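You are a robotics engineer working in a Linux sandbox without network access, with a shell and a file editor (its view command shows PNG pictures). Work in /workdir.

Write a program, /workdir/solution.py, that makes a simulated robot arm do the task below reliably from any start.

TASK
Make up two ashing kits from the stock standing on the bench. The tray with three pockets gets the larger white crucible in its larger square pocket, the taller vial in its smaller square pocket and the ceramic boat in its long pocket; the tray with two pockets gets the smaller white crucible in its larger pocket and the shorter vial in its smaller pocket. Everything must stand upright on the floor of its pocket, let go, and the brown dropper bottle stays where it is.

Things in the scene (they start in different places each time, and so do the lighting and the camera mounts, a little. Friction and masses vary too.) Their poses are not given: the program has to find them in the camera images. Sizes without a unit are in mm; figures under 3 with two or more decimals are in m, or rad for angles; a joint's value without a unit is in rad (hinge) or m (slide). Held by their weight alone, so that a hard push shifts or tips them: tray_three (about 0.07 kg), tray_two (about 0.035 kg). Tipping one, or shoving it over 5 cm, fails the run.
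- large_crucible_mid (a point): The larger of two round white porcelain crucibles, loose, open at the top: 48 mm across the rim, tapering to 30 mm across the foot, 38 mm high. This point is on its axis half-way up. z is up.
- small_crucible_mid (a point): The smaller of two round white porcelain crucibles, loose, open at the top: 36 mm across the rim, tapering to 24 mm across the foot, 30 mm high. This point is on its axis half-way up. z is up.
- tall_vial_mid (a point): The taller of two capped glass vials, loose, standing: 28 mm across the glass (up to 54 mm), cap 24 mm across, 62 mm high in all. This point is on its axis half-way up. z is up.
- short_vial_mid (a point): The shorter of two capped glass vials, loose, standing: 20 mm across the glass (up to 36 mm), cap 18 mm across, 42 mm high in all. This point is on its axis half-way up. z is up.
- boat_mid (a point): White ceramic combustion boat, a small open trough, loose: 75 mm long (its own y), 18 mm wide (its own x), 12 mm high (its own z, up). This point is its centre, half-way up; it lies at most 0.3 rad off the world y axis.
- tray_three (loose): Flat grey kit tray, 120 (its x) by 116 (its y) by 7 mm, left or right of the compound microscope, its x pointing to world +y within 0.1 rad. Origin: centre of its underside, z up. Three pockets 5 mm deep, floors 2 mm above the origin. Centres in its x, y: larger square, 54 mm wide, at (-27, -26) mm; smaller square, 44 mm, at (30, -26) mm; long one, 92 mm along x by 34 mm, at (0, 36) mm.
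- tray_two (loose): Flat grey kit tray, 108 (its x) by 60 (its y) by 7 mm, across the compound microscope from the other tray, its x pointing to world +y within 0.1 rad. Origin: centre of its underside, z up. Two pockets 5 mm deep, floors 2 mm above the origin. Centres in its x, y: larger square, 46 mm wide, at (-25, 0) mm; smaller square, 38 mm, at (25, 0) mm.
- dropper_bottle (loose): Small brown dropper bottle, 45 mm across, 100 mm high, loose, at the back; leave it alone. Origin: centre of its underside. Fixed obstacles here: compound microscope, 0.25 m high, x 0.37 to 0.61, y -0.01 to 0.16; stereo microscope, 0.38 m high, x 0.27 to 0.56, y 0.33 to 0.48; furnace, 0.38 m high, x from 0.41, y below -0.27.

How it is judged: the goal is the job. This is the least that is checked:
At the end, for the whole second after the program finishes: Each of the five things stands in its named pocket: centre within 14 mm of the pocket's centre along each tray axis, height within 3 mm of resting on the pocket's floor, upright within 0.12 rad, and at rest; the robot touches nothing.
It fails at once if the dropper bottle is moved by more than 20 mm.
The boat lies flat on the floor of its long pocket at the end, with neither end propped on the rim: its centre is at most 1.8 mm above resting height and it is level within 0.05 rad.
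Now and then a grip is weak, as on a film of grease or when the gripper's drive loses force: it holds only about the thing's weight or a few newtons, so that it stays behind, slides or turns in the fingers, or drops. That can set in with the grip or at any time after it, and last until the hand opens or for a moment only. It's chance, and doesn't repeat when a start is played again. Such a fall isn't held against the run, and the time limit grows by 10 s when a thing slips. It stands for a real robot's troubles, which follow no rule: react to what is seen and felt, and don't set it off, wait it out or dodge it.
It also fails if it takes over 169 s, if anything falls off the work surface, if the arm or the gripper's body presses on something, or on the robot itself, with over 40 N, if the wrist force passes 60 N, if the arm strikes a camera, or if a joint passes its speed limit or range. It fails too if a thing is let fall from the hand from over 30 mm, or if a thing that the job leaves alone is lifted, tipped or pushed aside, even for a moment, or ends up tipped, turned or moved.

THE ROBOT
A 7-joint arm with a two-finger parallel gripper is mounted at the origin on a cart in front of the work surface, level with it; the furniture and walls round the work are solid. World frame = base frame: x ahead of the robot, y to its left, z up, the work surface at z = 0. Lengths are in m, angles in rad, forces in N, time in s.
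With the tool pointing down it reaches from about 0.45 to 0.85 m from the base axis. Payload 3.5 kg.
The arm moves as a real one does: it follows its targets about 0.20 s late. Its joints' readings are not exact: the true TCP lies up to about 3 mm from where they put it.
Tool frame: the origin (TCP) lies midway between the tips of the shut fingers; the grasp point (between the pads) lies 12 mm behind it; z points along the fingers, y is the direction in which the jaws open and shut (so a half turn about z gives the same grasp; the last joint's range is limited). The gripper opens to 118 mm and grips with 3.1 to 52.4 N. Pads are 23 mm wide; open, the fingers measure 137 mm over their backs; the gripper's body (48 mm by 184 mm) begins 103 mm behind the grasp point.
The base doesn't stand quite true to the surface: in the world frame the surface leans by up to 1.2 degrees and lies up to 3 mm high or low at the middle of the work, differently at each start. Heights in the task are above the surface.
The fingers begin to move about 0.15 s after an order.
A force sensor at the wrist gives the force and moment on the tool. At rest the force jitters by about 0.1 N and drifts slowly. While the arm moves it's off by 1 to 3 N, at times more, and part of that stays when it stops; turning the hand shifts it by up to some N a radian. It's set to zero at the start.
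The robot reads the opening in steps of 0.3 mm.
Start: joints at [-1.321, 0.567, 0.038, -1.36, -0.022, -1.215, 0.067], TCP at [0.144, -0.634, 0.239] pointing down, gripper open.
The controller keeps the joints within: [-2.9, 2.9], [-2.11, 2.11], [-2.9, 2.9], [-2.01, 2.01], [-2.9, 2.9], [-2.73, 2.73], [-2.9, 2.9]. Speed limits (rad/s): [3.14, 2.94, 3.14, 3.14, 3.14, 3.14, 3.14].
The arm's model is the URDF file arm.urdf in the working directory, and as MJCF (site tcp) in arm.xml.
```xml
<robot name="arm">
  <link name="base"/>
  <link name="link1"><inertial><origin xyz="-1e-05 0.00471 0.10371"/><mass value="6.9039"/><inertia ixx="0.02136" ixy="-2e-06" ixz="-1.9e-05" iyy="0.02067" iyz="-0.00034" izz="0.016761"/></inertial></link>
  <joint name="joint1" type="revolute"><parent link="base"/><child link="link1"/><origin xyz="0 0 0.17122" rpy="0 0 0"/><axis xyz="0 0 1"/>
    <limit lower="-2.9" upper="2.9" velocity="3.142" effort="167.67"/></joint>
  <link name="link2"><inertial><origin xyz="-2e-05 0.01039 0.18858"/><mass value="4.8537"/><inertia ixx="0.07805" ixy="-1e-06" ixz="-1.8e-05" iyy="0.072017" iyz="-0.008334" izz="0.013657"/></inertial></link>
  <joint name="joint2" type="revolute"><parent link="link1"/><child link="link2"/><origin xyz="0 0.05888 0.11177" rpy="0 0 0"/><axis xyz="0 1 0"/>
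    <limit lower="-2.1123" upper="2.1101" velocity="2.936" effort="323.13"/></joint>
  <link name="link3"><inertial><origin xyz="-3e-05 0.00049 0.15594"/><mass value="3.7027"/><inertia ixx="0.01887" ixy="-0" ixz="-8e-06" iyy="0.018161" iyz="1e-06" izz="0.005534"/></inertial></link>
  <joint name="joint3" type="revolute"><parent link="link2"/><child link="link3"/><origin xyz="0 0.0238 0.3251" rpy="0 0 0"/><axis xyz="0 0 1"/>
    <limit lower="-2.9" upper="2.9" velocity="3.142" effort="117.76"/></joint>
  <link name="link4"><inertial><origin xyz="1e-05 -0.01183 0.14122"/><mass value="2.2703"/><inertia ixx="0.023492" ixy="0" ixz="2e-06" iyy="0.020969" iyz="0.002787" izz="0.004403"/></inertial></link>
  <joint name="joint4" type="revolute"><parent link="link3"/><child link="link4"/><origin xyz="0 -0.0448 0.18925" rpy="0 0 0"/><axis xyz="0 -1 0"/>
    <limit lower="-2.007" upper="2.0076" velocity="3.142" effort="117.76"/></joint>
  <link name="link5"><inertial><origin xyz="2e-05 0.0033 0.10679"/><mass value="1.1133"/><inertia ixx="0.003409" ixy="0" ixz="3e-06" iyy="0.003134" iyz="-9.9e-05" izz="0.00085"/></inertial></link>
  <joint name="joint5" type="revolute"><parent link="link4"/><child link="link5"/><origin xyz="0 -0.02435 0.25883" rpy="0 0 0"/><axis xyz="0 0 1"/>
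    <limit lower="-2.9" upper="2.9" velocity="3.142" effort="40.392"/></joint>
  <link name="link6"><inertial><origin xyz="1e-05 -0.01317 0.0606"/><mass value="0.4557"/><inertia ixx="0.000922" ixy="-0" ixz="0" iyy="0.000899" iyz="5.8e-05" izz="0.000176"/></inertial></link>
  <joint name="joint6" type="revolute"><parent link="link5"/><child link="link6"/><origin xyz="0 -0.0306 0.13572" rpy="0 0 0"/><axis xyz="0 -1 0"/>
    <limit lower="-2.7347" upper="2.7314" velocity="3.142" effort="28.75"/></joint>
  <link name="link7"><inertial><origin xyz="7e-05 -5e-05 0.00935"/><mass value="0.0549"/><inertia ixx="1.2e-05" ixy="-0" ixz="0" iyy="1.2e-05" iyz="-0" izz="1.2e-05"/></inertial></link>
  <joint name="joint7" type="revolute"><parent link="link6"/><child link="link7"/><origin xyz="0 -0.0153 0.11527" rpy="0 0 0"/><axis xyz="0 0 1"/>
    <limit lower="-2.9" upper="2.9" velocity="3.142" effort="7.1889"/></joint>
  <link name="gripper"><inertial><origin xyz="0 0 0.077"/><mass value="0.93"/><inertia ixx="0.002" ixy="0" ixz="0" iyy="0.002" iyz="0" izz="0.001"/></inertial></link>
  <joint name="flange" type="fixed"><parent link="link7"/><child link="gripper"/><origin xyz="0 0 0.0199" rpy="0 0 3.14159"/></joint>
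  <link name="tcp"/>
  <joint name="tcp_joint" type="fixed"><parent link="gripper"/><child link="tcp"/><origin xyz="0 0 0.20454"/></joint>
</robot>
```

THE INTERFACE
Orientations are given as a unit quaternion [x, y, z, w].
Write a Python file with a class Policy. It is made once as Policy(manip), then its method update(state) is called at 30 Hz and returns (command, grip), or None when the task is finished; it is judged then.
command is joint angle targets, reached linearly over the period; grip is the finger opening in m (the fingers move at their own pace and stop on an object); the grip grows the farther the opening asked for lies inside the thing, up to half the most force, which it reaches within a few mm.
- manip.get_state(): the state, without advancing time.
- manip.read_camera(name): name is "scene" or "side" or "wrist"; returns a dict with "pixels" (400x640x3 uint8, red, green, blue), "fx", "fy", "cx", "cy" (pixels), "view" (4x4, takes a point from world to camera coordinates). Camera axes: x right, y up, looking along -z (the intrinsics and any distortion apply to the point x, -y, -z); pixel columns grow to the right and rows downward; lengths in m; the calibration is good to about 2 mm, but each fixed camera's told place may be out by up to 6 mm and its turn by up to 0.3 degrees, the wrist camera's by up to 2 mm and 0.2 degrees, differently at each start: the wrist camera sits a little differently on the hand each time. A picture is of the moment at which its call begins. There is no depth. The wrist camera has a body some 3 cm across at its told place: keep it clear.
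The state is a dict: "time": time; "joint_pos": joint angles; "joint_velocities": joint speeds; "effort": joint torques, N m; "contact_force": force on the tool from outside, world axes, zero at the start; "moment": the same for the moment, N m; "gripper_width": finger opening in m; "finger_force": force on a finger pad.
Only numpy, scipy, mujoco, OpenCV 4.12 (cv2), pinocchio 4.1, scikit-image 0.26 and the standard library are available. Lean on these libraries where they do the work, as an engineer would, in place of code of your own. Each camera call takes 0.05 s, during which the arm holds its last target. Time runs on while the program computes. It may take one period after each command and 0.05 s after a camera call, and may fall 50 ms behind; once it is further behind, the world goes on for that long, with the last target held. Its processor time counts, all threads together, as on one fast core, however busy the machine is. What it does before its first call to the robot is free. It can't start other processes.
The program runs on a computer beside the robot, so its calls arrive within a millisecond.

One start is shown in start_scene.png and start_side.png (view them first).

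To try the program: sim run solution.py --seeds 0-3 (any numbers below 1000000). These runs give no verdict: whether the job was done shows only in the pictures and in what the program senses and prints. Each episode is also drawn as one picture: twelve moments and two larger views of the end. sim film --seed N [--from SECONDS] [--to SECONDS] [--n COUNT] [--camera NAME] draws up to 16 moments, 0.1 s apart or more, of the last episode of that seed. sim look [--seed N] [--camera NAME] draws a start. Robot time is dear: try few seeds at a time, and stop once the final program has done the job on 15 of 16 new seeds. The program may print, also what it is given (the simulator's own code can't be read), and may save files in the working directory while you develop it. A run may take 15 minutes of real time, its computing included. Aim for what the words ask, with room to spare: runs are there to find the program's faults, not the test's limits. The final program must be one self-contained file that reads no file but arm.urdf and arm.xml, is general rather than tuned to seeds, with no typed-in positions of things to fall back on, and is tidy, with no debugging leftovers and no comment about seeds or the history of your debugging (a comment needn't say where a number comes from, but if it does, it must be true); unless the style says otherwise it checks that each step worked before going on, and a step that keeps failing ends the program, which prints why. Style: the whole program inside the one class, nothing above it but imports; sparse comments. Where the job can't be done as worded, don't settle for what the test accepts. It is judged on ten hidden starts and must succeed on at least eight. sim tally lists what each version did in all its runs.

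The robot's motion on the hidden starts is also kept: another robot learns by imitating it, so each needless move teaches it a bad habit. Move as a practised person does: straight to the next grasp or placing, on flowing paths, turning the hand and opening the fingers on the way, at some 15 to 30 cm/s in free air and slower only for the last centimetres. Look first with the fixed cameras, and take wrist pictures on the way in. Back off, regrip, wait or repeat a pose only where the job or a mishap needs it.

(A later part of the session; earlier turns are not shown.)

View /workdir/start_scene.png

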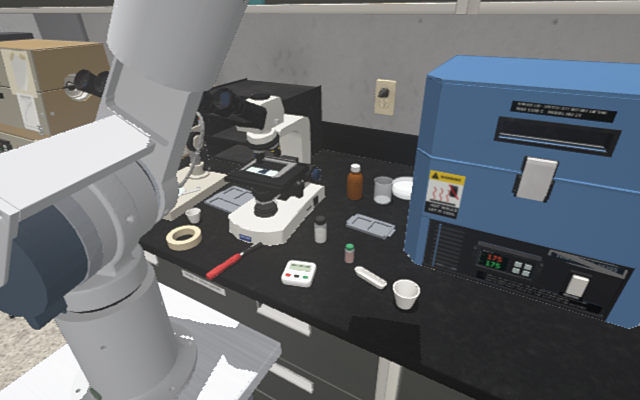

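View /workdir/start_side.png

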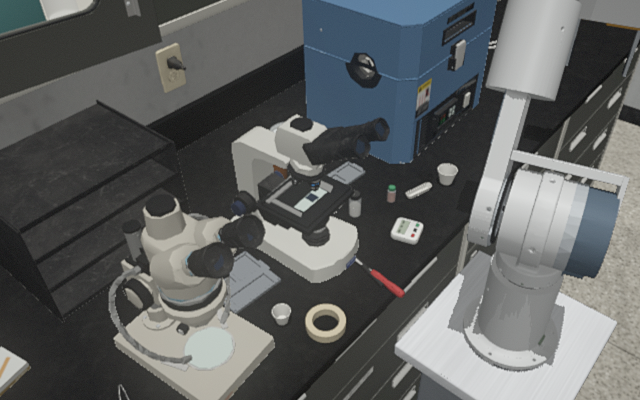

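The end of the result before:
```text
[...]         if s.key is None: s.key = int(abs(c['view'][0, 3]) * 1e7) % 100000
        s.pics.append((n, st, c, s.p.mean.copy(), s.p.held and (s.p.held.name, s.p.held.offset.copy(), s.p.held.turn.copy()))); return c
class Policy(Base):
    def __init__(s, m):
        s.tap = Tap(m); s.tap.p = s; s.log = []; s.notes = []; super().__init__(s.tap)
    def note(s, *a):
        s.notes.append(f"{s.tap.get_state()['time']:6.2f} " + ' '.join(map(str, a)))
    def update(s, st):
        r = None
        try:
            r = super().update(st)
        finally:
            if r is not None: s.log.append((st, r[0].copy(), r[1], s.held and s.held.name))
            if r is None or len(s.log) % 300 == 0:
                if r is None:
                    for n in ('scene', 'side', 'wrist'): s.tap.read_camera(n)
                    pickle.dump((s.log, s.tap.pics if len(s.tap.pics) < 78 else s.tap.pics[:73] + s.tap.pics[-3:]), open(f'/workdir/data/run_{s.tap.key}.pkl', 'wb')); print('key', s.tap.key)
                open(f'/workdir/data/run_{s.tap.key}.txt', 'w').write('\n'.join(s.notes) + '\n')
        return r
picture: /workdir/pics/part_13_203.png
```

View /workdir/pics/part_13_203.png

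```bash
cd /workdir && sim film --seed 203 --from 20 --to 30.5 --n 16 --camera wrist; sim film --seed 200 --from 23 --to 27.5 --n 16 --camera wrist;  sim film --seed 203 --from 43.5 --to 49.5 --n 16 --camera wrist
```

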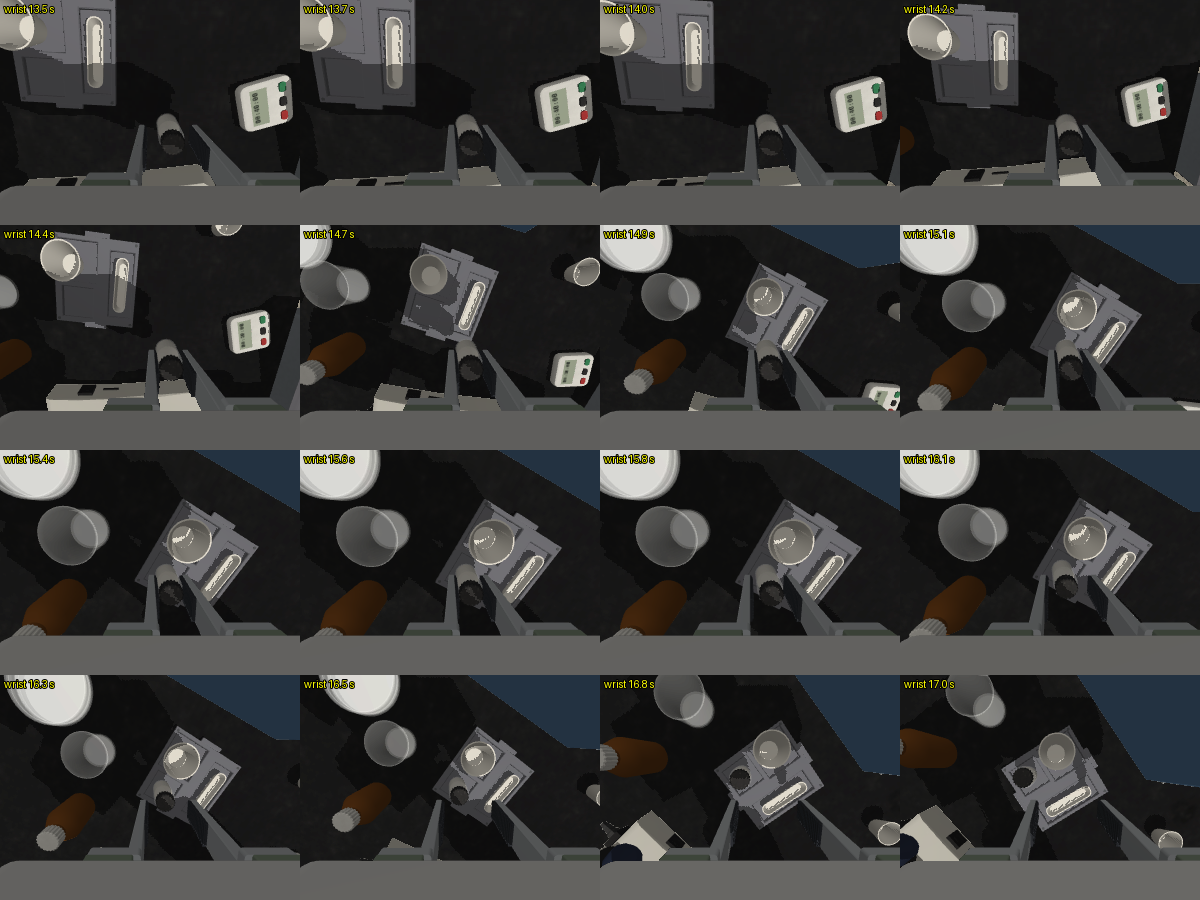

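```text
picture: /workdir/pics/part_14_203.png
picture: /workdir/pics/part_15_200.png
picture: /workdir/pics/part_16_203.png
```

View /workdir/pics/part_14_203.png

View /workdir/pics/part_15_200.png

View /workdir/pics/part_16_203.png

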